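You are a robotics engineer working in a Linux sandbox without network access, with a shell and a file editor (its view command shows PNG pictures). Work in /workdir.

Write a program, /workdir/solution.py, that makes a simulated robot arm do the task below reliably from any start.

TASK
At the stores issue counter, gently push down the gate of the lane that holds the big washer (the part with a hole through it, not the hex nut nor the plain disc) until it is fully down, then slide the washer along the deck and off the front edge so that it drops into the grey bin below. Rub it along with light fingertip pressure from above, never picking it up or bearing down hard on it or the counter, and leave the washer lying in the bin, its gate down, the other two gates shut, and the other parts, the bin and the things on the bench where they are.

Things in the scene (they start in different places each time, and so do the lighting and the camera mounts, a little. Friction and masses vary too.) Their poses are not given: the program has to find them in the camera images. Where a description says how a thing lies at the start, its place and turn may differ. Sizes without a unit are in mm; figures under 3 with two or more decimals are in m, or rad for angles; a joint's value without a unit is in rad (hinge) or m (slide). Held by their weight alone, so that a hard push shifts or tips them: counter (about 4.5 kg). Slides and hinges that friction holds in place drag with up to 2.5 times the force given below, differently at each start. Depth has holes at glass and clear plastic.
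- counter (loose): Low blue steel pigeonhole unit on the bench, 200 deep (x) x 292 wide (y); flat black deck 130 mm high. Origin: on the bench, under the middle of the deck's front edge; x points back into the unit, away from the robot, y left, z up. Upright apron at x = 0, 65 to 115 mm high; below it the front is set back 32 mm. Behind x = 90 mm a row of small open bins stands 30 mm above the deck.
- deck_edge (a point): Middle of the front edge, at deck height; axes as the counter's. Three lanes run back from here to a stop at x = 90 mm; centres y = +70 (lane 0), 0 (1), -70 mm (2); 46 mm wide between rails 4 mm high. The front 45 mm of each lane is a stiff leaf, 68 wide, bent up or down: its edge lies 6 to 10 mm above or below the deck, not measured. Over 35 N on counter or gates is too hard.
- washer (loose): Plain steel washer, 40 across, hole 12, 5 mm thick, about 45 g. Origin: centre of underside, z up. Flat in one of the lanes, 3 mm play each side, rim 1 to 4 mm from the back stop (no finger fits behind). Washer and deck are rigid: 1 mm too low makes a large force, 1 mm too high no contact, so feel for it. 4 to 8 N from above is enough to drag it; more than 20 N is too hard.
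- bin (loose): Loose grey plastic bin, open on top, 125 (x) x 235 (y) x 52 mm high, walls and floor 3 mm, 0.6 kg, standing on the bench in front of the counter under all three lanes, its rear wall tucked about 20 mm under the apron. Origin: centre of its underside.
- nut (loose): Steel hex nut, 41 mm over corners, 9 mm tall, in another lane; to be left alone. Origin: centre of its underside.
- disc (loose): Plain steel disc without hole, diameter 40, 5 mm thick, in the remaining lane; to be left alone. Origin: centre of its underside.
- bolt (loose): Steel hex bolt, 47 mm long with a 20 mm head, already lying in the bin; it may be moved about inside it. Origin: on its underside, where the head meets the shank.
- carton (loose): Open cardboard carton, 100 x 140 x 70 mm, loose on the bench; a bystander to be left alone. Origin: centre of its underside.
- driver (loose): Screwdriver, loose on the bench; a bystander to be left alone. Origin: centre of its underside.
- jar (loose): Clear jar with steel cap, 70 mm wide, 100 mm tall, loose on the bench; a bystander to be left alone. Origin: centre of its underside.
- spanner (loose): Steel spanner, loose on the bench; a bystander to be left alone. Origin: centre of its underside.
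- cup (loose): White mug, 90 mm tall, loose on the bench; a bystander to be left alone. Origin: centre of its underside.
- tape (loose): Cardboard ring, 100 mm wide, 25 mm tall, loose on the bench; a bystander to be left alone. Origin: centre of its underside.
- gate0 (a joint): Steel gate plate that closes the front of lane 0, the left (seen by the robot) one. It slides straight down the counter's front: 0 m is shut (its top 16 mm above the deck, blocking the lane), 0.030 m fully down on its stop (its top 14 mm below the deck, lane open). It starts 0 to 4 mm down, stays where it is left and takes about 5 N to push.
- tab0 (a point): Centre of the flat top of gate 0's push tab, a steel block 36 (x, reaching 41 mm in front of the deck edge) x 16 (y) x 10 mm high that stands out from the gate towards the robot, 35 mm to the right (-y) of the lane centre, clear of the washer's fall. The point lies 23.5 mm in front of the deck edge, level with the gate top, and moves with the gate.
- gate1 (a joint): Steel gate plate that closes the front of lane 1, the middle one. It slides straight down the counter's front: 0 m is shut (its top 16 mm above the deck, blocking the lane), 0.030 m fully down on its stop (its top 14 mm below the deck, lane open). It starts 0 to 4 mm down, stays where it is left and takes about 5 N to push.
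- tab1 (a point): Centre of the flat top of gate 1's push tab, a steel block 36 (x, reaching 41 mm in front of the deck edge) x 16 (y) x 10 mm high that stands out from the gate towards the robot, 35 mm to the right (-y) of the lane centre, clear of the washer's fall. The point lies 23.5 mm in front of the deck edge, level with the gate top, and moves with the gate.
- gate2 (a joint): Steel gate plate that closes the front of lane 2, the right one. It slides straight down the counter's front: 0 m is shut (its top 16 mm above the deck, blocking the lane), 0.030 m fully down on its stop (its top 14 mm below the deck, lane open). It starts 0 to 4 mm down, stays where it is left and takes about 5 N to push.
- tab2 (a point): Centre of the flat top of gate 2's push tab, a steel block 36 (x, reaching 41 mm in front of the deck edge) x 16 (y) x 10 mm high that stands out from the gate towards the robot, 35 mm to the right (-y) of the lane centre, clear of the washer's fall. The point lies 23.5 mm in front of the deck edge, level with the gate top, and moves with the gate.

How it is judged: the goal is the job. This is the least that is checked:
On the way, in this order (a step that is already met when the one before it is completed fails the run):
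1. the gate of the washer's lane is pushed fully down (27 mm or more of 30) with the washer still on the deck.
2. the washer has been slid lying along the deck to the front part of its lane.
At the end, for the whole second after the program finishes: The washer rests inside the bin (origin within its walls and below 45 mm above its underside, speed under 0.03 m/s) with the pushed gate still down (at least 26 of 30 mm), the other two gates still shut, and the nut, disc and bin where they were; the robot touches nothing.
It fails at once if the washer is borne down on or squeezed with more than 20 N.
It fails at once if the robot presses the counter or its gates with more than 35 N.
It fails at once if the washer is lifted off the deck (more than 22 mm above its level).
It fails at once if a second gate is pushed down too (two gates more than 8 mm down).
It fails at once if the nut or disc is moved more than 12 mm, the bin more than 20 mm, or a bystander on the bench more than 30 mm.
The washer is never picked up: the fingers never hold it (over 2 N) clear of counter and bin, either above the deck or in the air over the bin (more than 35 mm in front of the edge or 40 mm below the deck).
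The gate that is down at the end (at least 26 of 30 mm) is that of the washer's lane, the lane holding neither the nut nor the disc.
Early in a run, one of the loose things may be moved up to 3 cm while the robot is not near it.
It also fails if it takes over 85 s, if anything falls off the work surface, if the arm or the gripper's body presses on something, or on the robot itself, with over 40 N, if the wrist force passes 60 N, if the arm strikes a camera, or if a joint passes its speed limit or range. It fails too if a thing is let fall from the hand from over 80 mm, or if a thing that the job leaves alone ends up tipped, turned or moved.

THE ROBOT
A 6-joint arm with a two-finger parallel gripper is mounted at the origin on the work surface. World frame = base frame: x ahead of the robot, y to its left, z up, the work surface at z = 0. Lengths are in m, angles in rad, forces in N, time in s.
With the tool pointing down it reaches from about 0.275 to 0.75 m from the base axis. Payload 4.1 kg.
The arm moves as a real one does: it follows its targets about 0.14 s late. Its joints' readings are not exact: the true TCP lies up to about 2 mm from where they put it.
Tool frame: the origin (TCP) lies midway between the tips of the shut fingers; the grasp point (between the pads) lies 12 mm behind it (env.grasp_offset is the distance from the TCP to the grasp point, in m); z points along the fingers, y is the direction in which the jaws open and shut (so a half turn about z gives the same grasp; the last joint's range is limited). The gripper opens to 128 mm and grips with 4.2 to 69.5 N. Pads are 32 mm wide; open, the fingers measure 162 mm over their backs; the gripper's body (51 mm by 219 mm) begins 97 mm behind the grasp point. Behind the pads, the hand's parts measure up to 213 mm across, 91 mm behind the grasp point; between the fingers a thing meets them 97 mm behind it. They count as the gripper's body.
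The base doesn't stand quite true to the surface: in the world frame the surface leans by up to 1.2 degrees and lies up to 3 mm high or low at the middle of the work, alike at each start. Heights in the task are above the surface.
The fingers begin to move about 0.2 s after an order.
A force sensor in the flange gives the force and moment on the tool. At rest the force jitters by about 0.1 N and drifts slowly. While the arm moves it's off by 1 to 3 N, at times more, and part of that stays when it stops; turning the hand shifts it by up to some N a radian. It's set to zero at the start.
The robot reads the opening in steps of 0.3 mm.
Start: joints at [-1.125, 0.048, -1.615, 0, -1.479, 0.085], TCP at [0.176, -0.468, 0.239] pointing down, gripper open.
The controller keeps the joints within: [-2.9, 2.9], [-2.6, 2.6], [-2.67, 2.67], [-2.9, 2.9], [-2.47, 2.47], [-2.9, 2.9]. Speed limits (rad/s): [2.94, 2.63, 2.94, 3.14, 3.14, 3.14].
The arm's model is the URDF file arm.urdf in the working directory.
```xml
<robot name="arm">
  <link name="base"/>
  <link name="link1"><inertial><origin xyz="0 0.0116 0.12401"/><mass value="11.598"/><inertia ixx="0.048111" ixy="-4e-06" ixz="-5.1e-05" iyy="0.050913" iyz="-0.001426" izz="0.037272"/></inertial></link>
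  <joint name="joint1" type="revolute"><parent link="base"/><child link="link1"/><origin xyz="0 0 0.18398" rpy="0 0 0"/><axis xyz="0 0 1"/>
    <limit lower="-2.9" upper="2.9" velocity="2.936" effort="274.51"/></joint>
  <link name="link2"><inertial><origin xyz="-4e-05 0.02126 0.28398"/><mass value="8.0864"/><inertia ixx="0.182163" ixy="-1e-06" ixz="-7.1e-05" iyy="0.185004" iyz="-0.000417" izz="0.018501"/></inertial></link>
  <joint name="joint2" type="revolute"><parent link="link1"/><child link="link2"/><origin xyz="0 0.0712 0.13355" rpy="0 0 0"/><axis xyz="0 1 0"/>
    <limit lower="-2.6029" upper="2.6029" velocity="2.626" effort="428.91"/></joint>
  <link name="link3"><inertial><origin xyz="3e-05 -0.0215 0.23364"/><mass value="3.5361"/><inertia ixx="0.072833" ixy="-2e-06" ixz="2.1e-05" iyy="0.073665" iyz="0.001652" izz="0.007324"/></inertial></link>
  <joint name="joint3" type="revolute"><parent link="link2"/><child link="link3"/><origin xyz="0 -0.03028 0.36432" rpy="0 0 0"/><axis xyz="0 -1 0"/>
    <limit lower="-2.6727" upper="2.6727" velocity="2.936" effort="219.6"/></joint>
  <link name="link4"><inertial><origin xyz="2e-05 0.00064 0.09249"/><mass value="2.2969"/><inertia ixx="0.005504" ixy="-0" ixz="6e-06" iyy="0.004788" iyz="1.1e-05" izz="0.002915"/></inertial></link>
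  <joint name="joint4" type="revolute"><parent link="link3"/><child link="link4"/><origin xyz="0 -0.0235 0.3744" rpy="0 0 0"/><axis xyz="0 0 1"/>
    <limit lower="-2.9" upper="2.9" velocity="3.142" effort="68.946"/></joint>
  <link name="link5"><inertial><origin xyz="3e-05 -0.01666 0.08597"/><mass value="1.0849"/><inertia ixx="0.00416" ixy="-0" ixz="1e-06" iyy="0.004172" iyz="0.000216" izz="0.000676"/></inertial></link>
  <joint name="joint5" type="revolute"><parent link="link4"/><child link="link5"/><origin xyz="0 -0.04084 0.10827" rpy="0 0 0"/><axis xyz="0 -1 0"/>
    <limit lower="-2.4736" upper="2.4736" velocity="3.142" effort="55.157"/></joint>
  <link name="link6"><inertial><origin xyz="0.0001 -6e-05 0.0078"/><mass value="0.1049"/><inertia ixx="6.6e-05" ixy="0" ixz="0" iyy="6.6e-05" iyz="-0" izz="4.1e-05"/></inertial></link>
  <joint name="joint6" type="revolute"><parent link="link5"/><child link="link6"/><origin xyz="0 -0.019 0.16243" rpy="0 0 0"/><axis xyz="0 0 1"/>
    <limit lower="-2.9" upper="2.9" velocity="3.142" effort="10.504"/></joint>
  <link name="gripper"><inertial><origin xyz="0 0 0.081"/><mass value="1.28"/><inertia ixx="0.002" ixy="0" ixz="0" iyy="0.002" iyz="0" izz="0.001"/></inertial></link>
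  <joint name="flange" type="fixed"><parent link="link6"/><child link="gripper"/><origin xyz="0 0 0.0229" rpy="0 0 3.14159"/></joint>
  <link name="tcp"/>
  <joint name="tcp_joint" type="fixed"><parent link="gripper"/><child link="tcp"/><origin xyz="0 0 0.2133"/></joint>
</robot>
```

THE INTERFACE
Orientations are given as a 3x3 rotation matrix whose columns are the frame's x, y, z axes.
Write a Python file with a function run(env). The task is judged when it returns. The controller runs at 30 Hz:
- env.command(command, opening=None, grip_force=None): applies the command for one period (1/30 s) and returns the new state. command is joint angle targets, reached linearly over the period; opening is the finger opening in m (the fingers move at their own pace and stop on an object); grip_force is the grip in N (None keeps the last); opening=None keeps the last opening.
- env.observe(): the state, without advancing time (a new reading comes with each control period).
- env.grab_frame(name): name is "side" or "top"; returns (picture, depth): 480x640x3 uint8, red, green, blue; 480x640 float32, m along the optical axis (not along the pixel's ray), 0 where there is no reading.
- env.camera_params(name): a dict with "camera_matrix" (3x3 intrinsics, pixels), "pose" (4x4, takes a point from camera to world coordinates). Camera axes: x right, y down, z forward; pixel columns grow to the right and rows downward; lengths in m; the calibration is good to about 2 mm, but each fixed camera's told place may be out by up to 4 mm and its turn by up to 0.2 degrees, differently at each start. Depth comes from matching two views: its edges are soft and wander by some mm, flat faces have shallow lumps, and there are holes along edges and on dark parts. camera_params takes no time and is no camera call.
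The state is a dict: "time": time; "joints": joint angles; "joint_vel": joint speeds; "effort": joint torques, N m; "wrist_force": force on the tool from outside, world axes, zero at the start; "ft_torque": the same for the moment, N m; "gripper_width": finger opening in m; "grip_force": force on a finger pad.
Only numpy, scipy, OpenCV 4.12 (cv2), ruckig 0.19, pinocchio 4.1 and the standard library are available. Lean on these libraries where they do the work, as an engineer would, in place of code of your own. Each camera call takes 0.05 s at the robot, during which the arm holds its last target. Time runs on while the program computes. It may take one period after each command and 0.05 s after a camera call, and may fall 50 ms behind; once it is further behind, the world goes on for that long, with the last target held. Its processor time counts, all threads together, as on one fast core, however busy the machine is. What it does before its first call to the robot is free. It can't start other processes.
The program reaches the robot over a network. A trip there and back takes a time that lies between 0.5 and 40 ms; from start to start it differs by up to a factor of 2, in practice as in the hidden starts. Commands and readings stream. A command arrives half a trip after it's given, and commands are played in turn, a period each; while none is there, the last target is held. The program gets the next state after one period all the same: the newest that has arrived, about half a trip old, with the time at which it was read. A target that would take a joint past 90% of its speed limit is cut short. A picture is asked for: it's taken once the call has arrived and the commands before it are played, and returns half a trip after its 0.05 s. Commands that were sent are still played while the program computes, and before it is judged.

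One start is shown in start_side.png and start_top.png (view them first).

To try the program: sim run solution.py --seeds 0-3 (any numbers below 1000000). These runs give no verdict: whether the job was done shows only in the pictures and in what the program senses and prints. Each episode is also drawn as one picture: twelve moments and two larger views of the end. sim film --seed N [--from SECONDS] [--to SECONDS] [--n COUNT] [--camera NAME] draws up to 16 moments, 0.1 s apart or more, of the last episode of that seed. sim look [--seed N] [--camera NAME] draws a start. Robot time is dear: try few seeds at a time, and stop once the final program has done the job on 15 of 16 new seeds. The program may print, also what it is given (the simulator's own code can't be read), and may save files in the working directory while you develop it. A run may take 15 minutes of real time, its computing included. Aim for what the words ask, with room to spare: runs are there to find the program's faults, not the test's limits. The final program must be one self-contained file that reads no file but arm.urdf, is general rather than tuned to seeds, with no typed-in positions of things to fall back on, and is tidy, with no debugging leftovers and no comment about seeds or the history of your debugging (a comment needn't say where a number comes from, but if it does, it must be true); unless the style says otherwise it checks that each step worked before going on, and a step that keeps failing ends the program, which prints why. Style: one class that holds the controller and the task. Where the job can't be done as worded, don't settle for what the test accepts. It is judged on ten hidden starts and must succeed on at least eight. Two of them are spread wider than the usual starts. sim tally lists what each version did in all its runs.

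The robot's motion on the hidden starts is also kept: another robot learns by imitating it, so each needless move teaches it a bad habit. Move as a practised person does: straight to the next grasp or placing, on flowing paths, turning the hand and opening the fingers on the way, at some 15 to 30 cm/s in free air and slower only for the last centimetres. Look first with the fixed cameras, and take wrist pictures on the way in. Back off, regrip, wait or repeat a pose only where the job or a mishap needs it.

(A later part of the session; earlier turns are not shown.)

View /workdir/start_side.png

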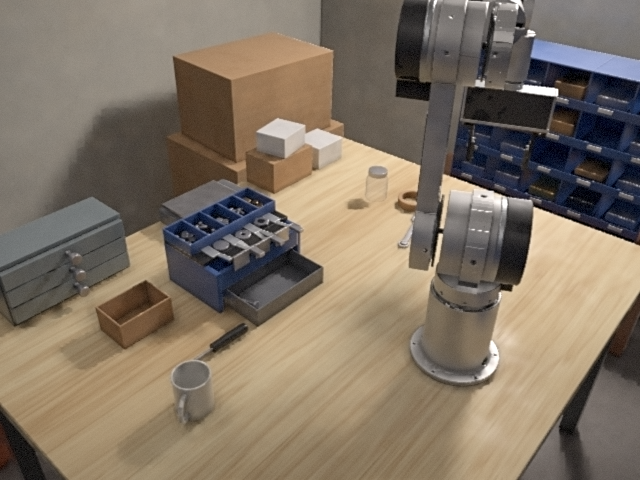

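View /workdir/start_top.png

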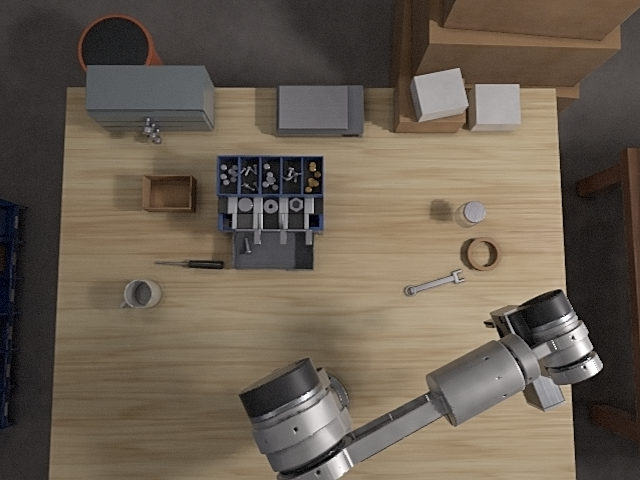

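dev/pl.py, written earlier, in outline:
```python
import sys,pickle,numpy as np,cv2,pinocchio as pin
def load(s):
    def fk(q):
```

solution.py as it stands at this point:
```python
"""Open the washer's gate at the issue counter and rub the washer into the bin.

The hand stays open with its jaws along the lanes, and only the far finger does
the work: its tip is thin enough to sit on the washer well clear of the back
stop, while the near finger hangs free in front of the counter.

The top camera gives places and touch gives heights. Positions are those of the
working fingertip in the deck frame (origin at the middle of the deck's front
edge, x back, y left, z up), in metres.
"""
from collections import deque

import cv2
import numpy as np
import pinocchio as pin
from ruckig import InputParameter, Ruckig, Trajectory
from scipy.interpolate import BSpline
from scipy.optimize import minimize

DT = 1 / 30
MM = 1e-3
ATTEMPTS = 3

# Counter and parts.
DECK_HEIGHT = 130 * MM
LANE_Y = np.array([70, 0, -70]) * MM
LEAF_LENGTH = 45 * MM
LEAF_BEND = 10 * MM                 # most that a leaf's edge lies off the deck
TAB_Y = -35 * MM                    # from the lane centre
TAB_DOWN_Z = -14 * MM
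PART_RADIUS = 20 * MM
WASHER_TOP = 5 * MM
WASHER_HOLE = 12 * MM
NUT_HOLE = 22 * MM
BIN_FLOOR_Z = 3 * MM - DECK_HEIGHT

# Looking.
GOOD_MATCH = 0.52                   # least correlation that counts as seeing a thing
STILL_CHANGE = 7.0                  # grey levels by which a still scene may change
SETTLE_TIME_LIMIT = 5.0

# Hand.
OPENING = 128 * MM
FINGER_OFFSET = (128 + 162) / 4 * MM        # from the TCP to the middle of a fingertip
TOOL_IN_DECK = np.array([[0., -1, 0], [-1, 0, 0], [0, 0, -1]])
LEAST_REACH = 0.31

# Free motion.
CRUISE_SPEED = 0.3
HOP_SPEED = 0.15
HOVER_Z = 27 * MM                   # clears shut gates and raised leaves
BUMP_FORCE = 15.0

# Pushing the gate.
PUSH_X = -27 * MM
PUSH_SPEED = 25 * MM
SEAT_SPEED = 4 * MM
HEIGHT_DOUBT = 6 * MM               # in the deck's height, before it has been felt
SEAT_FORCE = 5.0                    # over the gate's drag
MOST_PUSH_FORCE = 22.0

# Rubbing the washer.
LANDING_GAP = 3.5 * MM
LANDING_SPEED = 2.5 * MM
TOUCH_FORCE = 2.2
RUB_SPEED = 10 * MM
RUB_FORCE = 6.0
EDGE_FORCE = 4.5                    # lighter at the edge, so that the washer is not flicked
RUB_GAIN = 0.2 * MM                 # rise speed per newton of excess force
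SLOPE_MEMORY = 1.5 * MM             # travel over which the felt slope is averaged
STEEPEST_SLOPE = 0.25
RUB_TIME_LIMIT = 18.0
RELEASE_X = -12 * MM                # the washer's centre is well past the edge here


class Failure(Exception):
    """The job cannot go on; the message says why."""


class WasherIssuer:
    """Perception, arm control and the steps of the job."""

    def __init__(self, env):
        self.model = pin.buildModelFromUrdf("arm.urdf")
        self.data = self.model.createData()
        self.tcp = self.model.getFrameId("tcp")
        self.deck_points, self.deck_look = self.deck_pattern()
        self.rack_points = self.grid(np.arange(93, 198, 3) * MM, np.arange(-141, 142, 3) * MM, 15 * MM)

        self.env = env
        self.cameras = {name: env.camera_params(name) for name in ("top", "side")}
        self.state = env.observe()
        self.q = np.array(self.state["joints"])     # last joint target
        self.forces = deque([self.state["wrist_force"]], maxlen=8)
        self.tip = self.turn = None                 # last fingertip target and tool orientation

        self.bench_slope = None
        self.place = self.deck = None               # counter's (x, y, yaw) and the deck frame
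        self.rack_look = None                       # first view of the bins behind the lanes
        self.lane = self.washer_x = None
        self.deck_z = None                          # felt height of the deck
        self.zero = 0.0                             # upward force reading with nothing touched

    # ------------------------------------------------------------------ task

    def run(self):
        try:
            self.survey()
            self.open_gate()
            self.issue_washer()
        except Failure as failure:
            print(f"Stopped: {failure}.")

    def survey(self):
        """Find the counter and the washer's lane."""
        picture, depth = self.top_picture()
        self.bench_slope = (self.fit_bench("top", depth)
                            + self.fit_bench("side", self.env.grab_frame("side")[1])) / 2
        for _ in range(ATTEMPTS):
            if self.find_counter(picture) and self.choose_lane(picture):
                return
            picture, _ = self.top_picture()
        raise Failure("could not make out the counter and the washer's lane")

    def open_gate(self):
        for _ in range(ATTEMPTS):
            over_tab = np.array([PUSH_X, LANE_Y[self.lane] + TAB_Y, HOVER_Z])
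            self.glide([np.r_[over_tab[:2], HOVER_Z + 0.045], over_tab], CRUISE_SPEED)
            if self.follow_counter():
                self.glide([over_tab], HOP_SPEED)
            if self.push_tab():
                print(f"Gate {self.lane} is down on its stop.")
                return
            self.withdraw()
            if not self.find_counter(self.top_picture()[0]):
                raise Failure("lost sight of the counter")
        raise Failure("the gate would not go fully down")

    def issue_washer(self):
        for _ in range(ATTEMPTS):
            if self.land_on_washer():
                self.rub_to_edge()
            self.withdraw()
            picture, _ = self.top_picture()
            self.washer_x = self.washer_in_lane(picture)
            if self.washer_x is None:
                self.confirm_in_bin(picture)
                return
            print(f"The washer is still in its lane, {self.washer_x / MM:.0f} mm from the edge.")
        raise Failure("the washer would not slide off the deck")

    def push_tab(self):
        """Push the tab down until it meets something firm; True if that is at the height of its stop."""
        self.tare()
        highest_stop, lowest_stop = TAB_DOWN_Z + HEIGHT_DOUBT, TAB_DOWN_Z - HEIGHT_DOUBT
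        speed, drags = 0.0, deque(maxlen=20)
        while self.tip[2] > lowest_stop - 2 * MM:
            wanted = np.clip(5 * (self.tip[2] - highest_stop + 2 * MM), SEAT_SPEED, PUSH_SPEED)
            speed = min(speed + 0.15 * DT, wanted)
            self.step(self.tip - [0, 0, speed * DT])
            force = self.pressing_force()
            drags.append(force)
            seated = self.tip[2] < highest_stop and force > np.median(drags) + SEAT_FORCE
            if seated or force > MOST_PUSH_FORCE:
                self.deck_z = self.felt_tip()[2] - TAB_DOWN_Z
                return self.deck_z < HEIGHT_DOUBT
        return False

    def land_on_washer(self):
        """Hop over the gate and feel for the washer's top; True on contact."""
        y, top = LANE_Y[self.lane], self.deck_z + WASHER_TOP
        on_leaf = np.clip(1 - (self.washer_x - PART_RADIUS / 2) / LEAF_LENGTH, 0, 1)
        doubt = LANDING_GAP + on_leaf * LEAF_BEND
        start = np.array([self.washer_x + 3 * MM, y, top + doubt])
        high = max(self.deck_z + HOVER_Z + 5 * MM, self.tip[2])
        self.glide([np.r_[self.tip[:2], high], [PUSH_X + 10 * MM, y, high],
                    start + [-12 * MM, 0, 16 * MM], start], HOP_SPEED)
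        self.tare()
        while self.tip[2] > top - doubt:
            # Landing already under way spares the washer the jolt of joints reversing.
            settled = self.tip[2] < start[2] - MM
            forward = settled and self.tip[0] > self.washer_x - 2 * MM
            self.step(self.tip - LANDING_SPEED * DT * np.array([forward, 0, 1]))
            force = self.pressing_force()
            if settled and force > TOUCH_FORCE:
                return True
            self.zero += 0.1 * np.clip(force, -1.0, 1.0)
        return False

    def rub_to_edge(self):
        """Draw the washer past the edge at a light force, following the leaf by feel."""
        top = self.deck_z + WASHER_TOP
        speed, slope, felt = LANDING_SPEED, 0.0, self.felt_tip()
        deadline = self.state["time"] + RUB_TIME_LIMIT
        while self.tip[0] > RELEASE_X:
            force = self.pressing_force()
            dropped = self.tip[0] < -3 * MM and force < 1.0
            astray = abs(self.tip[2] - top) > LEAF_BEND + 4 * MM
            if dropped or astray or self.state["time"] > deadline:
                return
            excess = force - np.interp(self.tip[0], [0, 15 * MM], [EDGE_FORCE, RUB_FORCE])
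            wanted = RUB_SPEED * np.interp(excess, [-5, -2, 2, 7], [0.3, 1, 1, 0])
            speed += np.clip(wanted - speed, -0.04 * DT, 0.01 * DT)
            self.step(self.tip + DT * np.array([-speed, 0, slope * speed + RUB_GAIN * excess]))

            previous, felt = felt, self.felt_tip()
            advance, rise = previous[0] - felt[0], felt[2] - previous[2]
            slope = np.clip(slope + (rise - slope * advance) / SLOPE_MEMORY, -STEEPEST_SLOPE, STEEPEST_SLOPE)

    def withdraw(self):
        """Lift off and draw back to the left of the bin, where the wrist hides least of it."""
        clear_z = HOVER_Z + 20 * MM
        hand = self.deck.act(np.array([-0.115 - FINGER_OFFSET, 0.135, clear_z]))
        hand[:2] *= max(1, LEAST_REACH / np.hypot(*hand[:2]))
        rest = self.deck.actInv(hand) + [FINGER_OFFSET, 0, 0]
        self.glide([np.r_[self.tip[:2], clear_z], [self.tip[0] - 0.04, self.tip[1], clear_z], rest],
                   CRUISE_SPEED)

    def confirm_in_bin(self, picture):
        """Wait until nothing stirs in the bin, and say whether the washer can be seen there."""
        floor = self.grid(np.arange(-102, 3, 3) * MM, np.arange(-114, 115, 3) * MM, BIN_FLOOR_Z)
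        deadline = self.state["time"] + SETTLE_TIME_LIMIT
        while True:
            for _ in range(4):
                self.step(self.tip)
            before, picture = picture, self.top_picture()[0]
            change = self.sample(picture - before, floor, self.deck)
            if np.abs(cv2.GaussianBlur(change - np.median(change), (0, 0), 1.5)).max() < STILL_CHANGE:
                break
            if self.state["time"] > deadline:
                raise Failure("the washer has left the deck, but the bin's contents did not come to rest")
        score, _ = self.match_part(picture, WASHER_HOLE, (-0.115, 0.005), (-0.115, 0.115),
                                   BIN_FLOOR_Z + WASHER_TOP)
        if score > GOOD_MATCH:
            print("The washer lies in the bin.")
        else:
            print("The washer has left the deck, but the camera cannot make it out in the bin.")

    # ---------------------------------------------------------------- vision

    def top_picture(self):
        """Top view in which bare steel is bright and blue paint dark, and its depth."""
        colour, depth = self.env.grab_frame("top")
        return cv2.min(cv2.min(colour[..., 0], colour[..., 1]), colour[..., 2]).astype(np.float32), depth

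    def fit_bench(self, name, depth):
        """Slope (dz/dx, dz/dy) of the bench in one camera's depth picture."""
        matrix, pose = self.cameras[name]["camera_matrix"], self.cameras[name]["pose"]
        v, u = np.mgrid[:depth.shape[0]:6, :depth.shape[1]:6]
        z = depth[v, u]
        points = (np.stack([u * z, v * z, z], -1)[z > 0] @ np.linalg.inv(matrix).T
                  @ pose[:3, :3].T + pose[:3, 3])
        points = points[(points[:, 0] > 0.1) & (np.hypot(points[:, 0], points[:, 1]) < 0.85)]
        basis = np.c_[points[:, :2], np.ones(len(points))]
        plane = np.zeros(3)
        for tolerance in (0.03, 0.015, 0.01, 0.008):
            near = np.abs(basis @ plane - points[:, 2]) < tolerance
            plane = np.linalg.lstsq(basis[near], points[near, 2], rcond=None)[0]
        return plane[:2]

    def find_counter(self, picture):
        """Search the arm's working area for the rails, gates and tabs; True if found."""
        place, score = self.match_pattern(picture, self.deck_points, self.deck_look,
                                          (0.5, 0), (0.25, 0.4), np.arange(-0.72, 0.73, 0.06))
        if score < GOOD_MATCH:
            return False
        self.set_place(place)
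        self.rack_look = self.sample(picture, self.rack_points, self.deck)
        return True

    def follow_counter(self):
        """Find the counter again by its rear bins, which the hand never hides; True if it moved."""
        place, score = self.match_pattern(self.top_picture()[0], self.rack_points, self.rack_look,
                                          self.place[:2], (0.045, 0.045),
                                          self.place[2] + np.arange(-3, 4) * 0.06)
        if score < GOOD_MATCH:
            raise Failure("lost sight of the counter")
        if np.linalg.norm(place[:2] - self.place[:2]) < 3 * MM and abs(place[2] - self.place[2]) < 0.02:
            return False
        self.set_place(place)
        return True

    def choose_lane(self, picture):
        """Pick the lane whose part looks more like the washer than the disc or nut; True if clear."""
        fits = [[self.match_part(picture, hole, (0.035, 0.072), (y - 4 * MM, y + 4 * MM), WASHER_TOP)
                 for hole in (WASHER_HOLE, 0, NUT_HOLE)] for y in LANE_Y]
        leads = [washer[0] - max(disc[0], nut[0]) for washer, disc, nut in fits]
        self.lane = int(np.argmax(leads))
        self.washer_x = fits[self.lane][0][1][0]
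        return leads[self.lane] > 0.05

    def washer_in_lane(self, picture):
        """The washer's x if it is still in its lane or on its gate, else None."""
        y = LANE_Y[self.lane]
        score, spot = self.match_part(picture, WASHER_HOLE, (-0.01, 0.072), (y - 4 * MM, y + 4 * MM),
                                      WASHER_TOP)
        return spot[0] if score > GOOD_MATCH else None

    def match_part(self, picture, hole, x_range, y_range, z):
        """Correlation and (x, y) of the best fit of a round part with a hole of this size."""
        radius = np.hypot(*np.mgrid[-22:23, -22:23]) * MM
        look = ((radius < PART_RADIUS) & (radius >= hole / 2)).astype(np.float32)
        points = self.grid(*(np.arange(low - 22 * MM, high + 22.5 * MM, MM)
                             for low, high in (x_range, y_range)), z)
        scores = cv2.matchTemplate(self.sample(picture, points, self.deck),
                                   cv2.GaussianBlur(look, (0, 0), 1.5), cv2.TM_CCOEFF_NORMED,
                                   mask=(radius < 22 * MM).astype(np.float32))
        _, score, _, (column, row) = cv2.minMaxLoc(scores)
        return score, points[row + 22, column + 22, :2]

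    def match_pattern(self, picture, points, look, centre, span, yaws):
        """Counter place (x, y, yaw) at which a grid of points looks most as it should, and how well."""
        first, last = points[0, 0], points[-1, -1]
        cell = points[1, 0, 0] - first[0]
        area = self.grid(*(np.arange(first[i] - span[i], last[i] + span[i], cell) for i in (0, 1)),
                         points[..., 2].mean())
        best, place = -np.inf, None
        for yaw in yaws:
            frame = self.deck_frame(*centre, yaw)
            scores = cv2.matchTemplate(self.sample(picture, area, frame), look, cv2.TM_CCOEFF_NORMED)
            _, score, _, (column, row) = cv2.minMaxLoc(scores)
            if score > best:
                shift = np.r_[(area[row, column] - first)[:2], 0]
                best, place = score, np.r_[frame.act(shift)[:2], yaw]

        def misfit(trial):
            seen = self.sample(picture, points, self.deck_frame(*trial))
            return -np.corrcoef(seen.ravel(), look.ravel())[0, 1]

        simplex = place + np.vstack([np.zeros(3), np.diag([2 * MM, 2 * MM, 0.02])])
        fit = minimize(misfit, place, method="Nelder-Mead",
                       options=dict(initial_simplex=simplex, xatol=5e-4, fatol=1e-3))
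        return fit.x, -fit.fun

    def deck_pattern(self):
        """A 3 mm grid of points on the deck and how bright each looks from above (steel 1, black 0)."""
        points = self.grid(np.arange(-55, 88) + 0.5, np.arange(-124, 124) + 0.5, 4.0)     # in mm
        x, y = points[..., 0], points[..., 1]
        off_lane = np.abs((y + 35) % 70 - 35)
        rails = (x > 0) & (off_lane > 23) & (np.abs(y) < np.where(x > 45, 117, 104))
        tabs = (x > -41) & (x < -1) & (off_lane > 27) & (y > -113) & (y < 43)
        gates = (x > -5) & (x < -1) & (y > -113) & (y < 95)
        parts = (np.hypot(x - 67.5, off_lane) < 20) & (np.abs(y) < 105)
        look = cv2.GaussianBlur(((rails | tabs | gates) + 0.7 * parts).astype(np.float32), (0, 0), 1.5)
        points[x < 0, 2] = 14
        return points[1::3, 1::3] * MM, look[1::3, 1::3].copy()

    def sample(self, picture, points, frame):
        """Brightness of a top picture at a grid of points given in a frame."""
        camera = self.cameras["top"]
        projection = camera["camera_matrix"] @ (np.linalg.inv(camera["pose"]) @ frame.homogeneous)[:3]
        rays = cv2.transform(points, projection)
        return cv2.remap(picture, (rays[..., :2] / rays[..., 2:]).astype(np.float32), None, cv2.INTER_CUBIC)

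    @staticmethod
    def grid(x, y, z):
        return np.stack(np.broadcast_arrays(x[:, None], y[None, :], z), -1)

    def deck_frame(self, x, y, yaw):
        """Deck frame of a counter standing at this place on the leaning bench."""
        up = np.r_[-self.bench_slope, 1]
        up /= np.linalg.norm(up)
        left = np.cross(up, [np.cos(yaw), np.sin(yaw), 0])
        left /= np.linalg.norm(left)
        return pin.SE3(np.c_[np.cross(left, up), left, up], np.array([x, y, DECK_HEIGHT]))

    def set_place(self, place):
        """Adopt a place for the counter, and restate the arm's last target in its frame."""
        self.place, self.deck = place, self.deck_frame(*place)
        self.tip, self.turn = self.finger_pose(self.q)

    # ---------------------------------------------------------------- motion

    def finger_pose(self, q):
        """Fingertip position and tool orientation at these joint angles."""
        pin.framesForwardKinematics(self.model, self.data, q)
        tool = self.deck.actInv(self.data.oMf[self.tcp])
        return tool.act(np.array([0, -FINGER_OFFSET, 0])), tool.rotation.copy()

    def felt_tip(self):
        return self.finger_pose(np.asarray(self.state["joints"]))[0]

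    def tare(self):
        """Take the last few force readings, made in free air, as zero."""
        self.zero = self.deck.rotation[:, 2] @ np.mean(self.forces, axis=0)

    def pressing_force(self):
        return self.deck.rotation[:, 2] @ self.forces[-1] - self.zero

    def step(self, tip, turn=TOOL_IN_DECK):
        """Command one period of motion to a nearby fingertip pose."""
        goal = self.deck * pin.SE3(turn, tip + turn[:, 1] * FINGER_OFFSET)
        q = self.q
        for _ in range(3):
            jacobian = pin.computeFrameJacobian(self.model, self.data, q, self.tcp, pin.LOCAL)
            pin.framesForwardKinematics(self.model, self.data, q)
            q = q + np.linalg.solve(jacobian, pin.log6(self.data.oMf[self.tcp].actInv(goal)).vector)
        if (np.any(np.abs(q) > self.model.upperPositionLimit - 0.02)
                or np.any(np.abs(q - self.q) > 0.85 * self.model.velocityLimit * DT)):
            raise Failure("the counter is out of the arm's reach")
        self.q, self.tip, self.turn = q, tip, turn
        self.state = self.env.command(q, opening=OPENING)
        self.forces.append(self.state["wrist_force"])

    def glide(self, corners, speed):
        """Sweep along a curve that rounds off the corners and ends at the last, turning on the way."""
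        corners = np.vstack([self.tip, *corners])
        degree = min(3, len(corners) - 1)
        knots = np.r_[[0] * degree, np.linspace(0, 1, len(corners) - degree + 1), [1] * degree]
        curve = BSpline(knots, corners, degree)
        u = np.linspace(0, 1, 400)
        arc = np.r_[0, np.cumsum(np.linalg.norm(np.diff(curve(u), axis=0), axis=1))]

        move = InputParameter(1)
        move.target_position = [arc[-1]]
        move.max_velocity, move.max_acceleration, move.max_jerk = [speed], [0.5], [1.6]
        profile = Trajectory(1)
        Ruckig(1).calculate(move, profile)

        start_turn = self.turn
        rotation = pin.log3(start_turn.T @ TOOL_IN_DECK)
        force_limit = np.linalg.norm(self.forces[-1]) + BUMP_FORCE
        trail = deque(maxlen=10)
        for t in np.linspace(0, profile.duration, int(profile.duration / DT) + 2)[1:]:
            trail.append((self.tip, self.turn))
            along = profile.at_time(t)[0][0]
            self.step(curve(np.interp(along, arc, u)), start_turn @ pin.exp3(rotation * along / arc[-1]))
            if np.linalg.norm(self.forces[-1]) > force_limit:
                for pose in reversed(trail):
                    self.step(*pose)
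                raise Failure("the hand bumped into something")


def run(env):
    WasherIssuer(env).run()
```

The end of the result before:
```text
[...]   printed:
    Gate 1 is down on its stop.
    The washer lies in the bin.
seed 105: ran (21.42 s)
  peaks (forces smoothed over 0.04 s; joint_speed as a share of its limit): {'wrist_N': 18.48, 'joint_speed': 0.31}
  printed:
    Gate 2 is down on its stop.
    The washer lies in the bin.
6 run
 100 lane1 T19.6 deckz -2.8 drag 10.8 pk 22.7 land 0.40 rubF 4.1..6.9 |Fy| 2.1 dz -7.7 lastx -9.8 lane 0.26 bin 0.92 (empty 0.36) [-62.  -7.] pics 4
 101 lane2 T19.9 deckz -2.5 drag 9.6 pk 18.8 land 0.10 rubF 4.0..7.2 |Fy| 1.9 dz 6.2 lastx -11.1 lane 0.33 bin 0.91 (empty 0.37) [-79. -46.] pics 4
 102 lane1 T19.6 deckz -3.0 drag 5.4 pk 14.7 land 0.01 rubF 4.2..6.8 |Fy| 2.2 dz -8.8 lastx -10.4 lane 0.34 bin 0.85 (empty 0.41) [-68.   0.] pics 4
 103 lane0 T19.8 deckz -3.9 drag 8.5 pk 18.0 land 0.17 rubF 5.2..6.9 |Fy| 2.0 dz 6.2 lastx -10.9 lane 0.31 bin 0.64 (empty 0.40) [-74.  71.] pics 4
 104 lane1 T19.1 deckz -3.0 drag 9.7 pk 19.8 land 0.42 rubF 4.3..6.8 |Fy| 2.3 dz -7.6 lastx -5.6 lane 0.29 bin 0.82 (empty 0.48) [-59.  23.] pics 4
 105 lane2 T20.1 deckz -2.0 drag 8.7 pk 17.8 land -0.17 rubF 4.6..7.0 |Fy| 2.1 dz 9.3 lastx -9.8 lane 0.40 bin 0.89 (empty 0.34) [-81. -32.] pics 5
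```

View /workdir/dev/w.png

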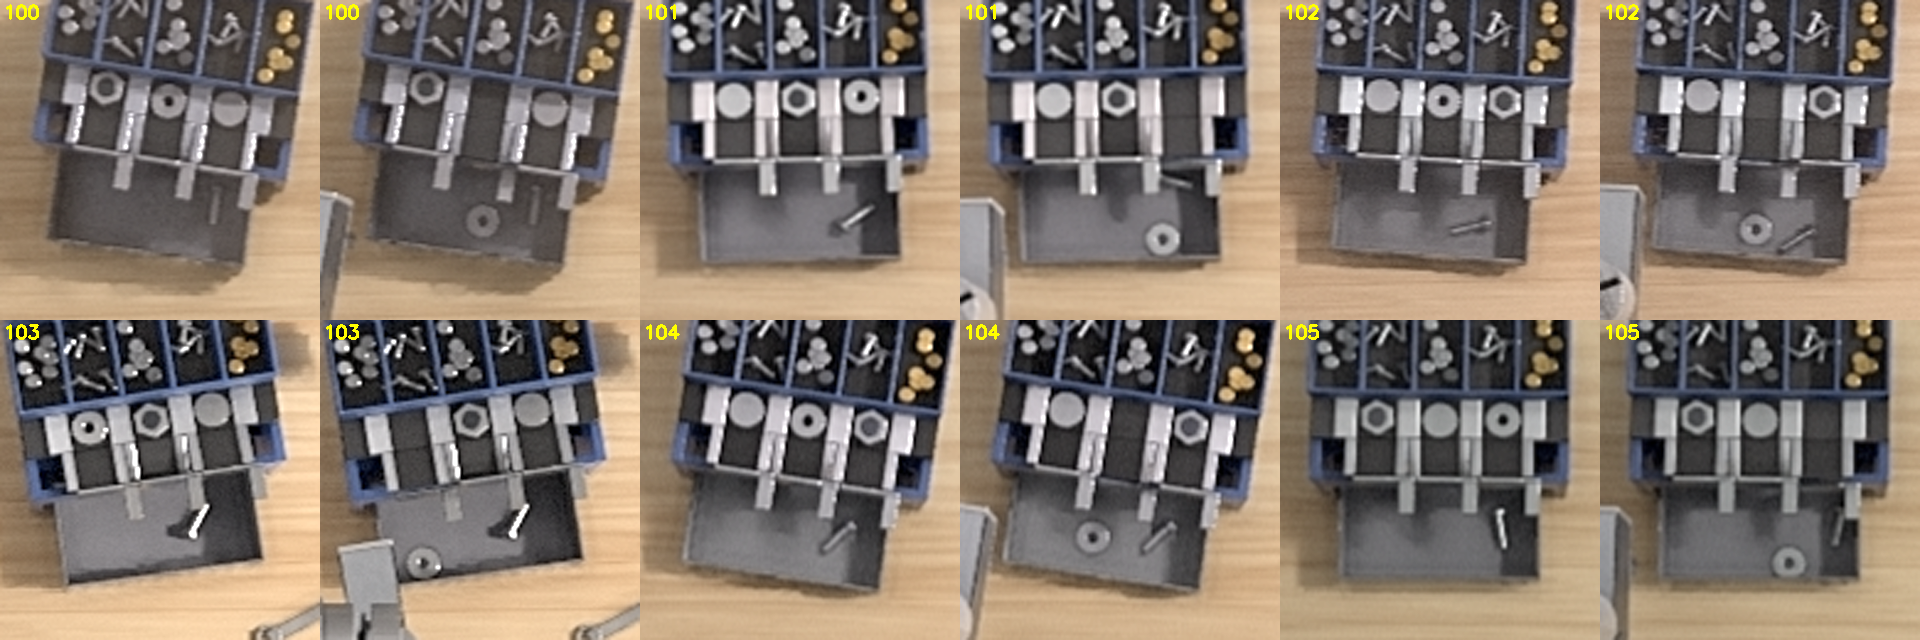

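```bash
cd /workdir; sed -i 's/"""Find the counter again by its rear bins, which the hand never hides; True if it moved."""/"""Find the counter again by its rear bins, still in view from over the tab; True if it moved."""/' solution.py
sim run solution.py --seeds 200-209 | tee dev/o.txt | grep -v -e drawn -e printed; python3 - <<'E'
import re,cv2,numpy as np
T=[]
for s,f in re.findall(r'seed (\d+) drawn, picture: (\S+)',open('dev/o.txt').read()):
    i=cv2.imread(f);x=cv2.resize(i[790:990,170:400],None,fx=2.1,fy=2.1,interpolation=cv2.INTER_CUBIC);cv2.putText(x,s,(3,22),0,.8,(0,255,255),2);T.append(cv2.convertScaleAbs(x,alpha=1.3))
while len(T)%4:T.append(T[0]*0)
cv2.imwrite('dev/w.png',np.vstack([np.hstack(T[i:i+4]) for i in range(0,len(T),4)]))
E
sim tally
```

View /workdir/dev/w.png

```text
seed 200: ran (20.68 s)
  peaks (forces smoothed over 0.04 s; joint_speed as a share of its limit): {'wrist_N': 18.19, 'joint_speed': 0.38}
    Gate 1 is down on its stop.
    The washer has left the deck, but the camera cannot make it out in the bin.
seed 201: ran (21.43 s, 0.07 s of it while the program computed)
  peaks (forces smoothed over 0.04 s; joint_speed as a share of its limit): {'wrist_N': 20.78, 'joint_speed': 0.33}
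    Gate 0 is down on its stop.
    The washer has left the deck, but the camera cannot make it out in the bin.
seed 202: ran (20.88 s, 0.06 s of it while the program computed)
  peaks (forces smoothed over 0.04 s; joint_speed as a share of its limit): {'wrist_N': 16.73, 'joint_speed': 0.31}
    Gate 1 is down on its stop.
    The washer lies in the bin.
seed 203: ran (21.15 s)
  peaks (forces smoothed over 0.04 s; joint_speed as a share of its limit): {'wrist_N': 17.75, 'joint_speed': 0.34}
    Gate 2 is down on its stop.
    The washer has left the deck, but the camera cannot make it out in the bin.
seed 204: ran (21.19 s)
  peaks (forces smoothed over 0.04 s; joint_speed as a share of its limit): {'wrist_N': 17.44, 'joint_speed': 0.37}
    Gate 0 is down on its stop.
    The washer lies in the bin.
seed 205: ran (21.32 s)
  peaks (forces smoothed over 0.04 s; joint_speed as a share of its limit): {'wrist_N': 19.87, 'joint_speed': 0.35}
    Gate 0 is down on its stop.
    The washer lies in the bin.
seed 206: ran (21.48 s)
  peaks (forces smoothed over 0.04 s; joint_speed as a share of its limit): {'wrist_N': 17.3, 'joint_speed': 0.36}
    Gate 0 is down on its stop.
    The washer lies in the bin.
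seed 207: ran (20.63 s)
  peaks (forces smoothed over 0.04 s; joint_speed as a share of its limit): {'wrist_N': 13.72, 'joint_speed': 0.31}
    Gate 0 is down on its stop.
    The washer lies in the bin.
seed 208: ran (20.77 s, 0.05 s of it while the program computed)
  peaks (forces smoothed over 0.04 s; joint_speed as a share of its limit): {'wrist_N': 13.12, 'joint_speed': 0.33}
    Gate 2 is down on its stop.
    The washer lies in the bin.
seed 209: ran (21.15 s, 0.06 s of it while the program computed)
  peaks (forces smoothed over 0.04 s; joint_speed as a share of its limit): {'wrist_N': 15.68, 'joint_speed': 0.38}
    Gate 0 is down on its stop.
    The washer lies in the bin.
10 run
version 1, dev/cap.py: 1 runs, on seeds 0; peak wrist force 0 N, highest fall 0 mm, largest shift of a thing to be left alone 0 mm
version 2, dev/cap.py: 16 runs, on seeds 0-15; peak wrist force 0 N, highest fall 0 mm, largest shift of a thing to be left alone 0 mm
version 3, dev/fing.py: 1 runs, on seeds 2; peak wrist force 2 N, highest fall 0 mm, largest shift of a thing to be left alone 0 mm
version 4, dev/logged.py: 1 runs, on seeds 0; peak wrist force 20 N, highest fall 63 mm, largest shift of a thing to be left alone 0 mm
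version 5, dev/logged.py: 2 runs, on seeds 1-2; peak wrist force 14 N, highest fall 61 mm, largest shift of a thing to be left alone 0 mm
version 6, dev/logged.py: 4 runs, on seeds 3-6; peak wrist force 18 N, highest fall 71 mm, largest shift of a thing to be left alone 4 mm
version 7, dev/logged.py: 2 runs, on seeds 7-8; peak wrist force 15 N, highest fall 60 mm, largest shift of a thing to be left alone 32 mm
version 8, dev/logged.py: 6 runs, on seeds 100-105; peak wrist force 21 N, highest fall 69 mm, largest shift of a thing to be left alone 62 mm
version 9, solution.py as it stands: 10 runs, on seeds 200-209; peak wrist force 21 N, highest fall 79 mm, largest shift of a thing to be left alone 37 mm
```

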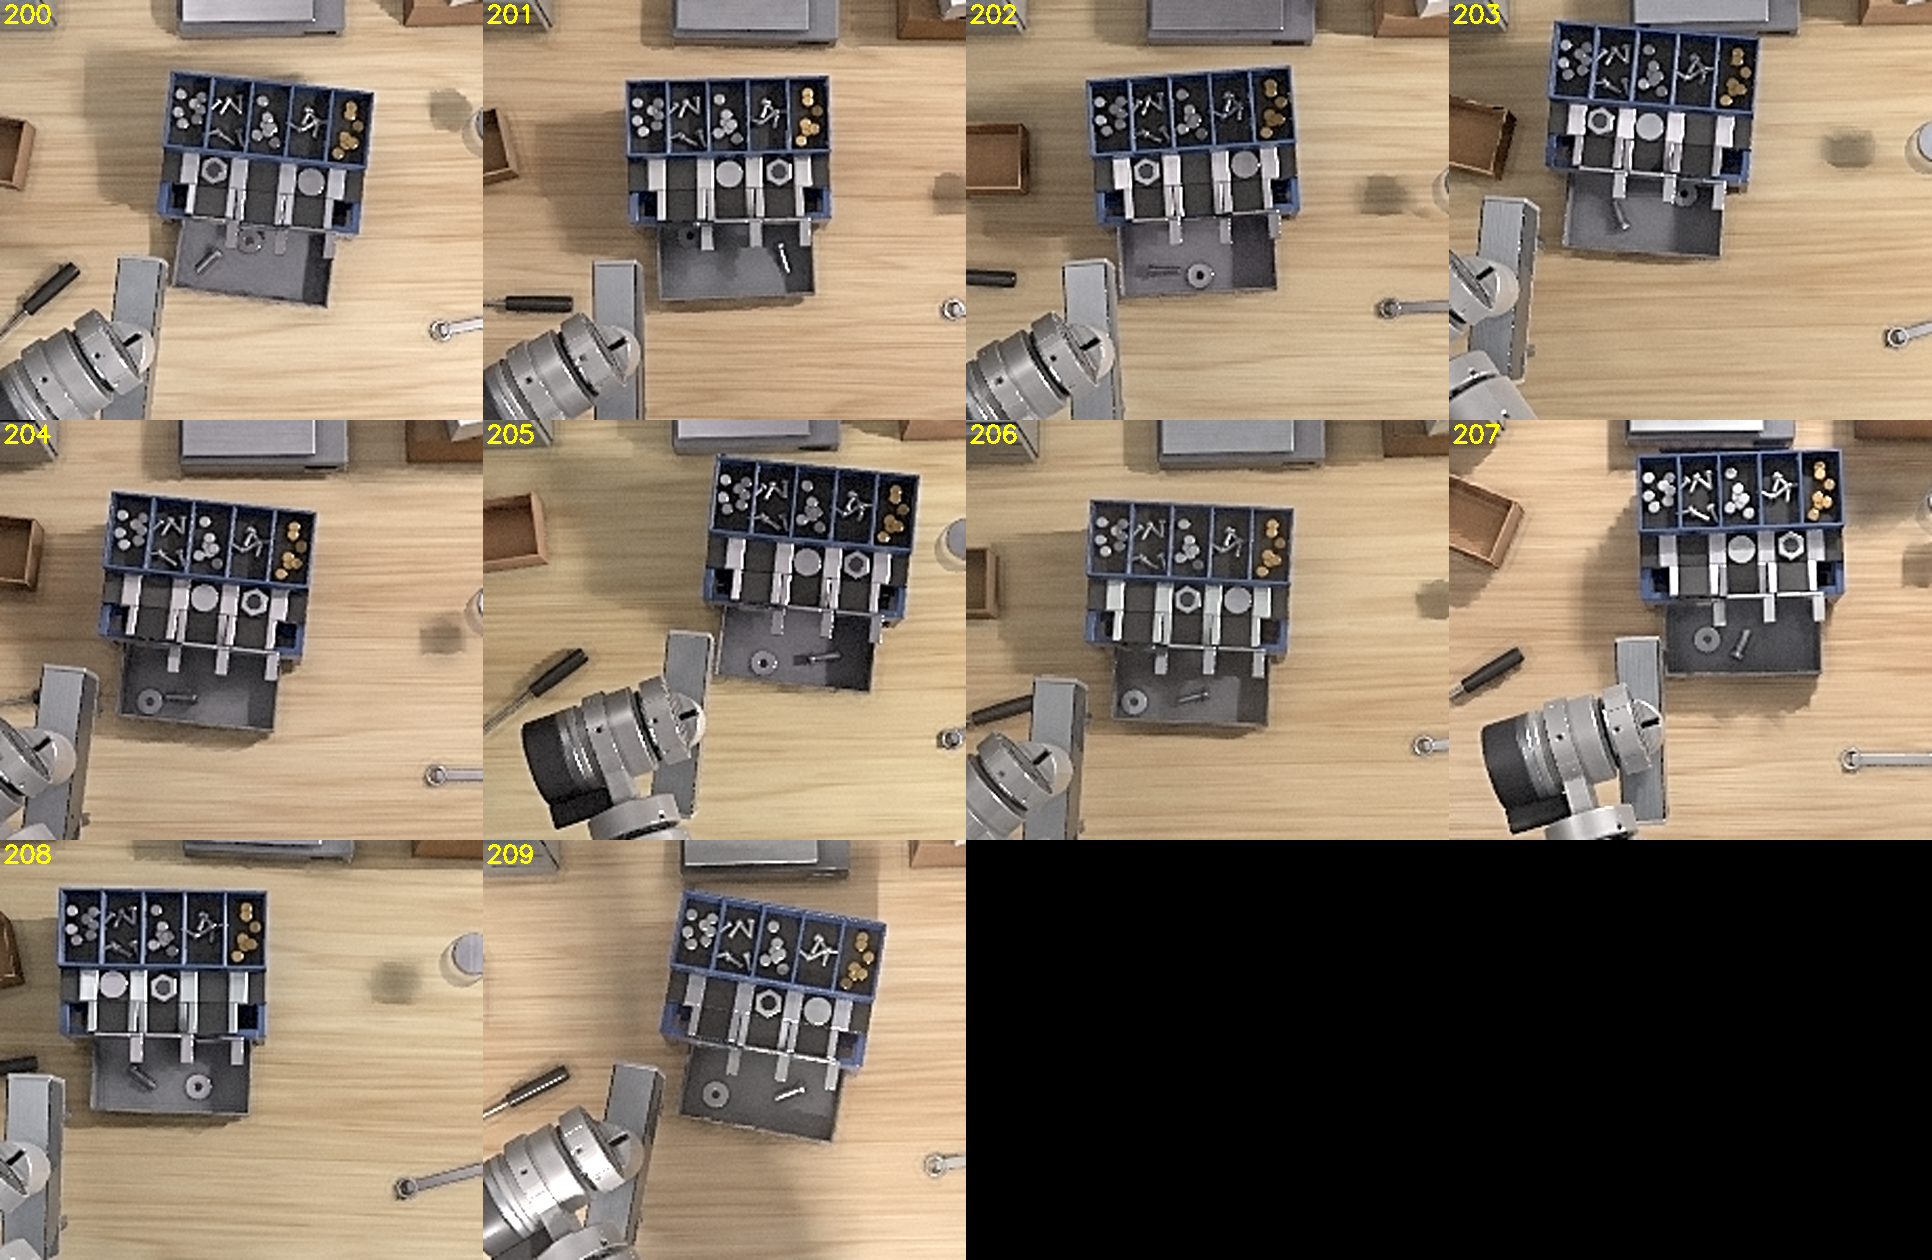

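```bash
cd /workdir; python3 - <<'E'
import sys;sys.path.insert(0,'dev');from pl import *
import re,subprocess
T=[]
for s in (100,101,102,105):
    d=load(s);tops=[x[2][0] for x in d['Fr'] if x[0]=='top'];T.append(cv2.convertScaleAbs(cv2.absdiff(tops[0],tops[-1]),alpha=3)[100:340,80:560])
for s,f in re.findall(r'seed (\d+) drawn, picture: (\S+)',open('dev/o.txt').read()):
    subprocess.run(['sim','look','--seed',s,'--camera','top'],capture_output=True)
    a=cv2.imread('pics/look_%s.png'%s);b=cv2.resize(cv2.imread(f)[675:1125,:600],(640,480),interpolation=cv2.INTER_CUBIC)
    T.append(cv2.convertScaleAbs(cv2.absdiff(cv2.GaussianBlur(a,(0,0),1),cv2.GaussianBlur(b,(0,0),1)),alpha=3)[100:340,80:560])
while len(T)%4:T.append(T[0]*0)
cv2.imwrite('dev/w.png',np.vstack([np.hstack(T[i:i+4]) for i in range(0,len(T),4)]))
E
cat > dev/drop.py <<'E'
import math,sys
def sim(bend,over,mu):
    m=.045;I=m*(.02**2+.006**2)/4;g=9.81;dt=2e-5;k=4e4;c=40
    th=math.atan2(-bend,.045) if bend<0 else 0.
    x=-over*math.cos(th)-.0025*math.sin(th);z=bend-over*math.sin(th)+.0025*math.cos(th);vx=vz=w=0
    boxes=[(0,.05,-.065,min(-.015,bend)),(-.005,-.001,-.054,-.014),(-.2,.2,-.2,-.127),(0,.003,bend-.003,bend)]
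    pts=[(0,bend),(0,bend-.003),(-.005,-.014),(-.005,-.054),(0,-.065)]
    zl=z;best=0;t=0;ev=[]
    while t<1.5:
        C,S=math.cos(th),math.sin(th);con=[]
        for px,pz in pts:
            u=(px-x)*C+(pz-z)*S;v=-(px-x)*S+(pz-z)*C
            if abs(u)<.02 and abs(v)<.0025:
                if .02-abs(u)<.0025-abs(v):s=-math.copysign(1,u);con.append((px,pz,s*C,s*S,.02-abs(u)))
                else:s=-math.copysign(1,v);con.append((px,pz,-s*S,s*C,.0025-abs(v)))
        for u in(-.02,.02):
            for v in(-.0025,.0025):
                px=x+u*C-v*S;pz=z+u*S+v*C
                for a,b,lo,hi in boxes[:3]:
                    if a<px<b and lo<pz<hi:con.append((px,pz,-1,0,px-a) if px-a<hi-pz else (px,pz,0,1,hi-pz))
        fx=0;fz=-m*g;tq=0
        for px,pz,nx,nz,d in con:
            rx,rz=px-x,pz-z;ux,uz=vx-w*rz,vz+w*rx;N=max(0,k*d-c*(ux*nx+uz*nz));T=-mu*N*math.tanh((-ux*nz+uz*nx)/.005)
            ax,az=N*nx-T*nz,N*nz+T*nx;fx+=ax;fz+=az;tq+=rx*az-rz*ax
        if con:
            if zl-z>best:best=zl-z;ev=(round(zl*1e3),round(z*1e3),round(x*1e3),round(math.degrees(th)),round(w))
            zl=z
            if z<-.1:break
        vx+=fx/m*dt;vz+=fz/m*dt;w+=tq/I*dt;x+=vx*dt;z+=vz*dt;th+=w*dt;t+=dt
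    return round(best*1e3),ev
for b in(-.008,.008):
  for mu in(.25,.45):
    print(b,mu,[(o,)+sim(b,o*1e-3,mu) for o in(1,3,6,10,14)])
E
python3 dev/drop.py
```

View /workdir/dev/w.png

```text
-0.008 0.25 [(1, 100, (-11, -111, -29, 136, 11)), (3, 109, (-11, -121, -30, 169, 15)), (6, 83, (-36, -119, -34, 165, 11)), (10, 97, (-18, -115, -20, 209, 25)), (14, 101, (-23, -124, -19, 181, 22))]
-0.008 0.45 [(1, 101, (-9, -110, -22, 130, 10)), (3, 113, (-10, -123, -25, 175, 14)), (6, 90, (-25, -116, -33, 152, 9)), (10, 78, (-34, -112, -29, 140, 7)), (14, 99, (-22, -121, -16, 191, 23))]
0.008 0.25 [(1, 84, (-25, -109, -21, 125, 6)), (3, 96, (-12, -108, -21, 119, 5)), (6, 91, (-16, -108, -21, 116, 4)), (10, 76, (-32, -108, -21, 119, 4)), (14, 122, (0, -121, -16, 171, 19))]
0.008 0.45 [(1, 105, (-5, -110, -24, 128, 7)), (3, 106, (-4, -110, -26, 127, 7)), (6, 96, (-12, -107, -20, 110, 4)), (10, 81, (-27, -108, -20, 114, 3)), (14, 123, (0, -123, -15, 175, 20))]
[ WARN:0@3.002] global loadsave.cpp:275 findDecoder imread_('pics/look_200.png'): can't open/read file: check file path/integrity
Traceback (most recent call last):
  File "<stdin>", line 9, in <module>
cv2.error: OpenCV(4.12.0) /io/opencv/modules/imgproc/src/smooth.dispatch.cpp:618: error: (-215:Assertion failed) !_src.empty() in function 'GaussianBlur'
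```

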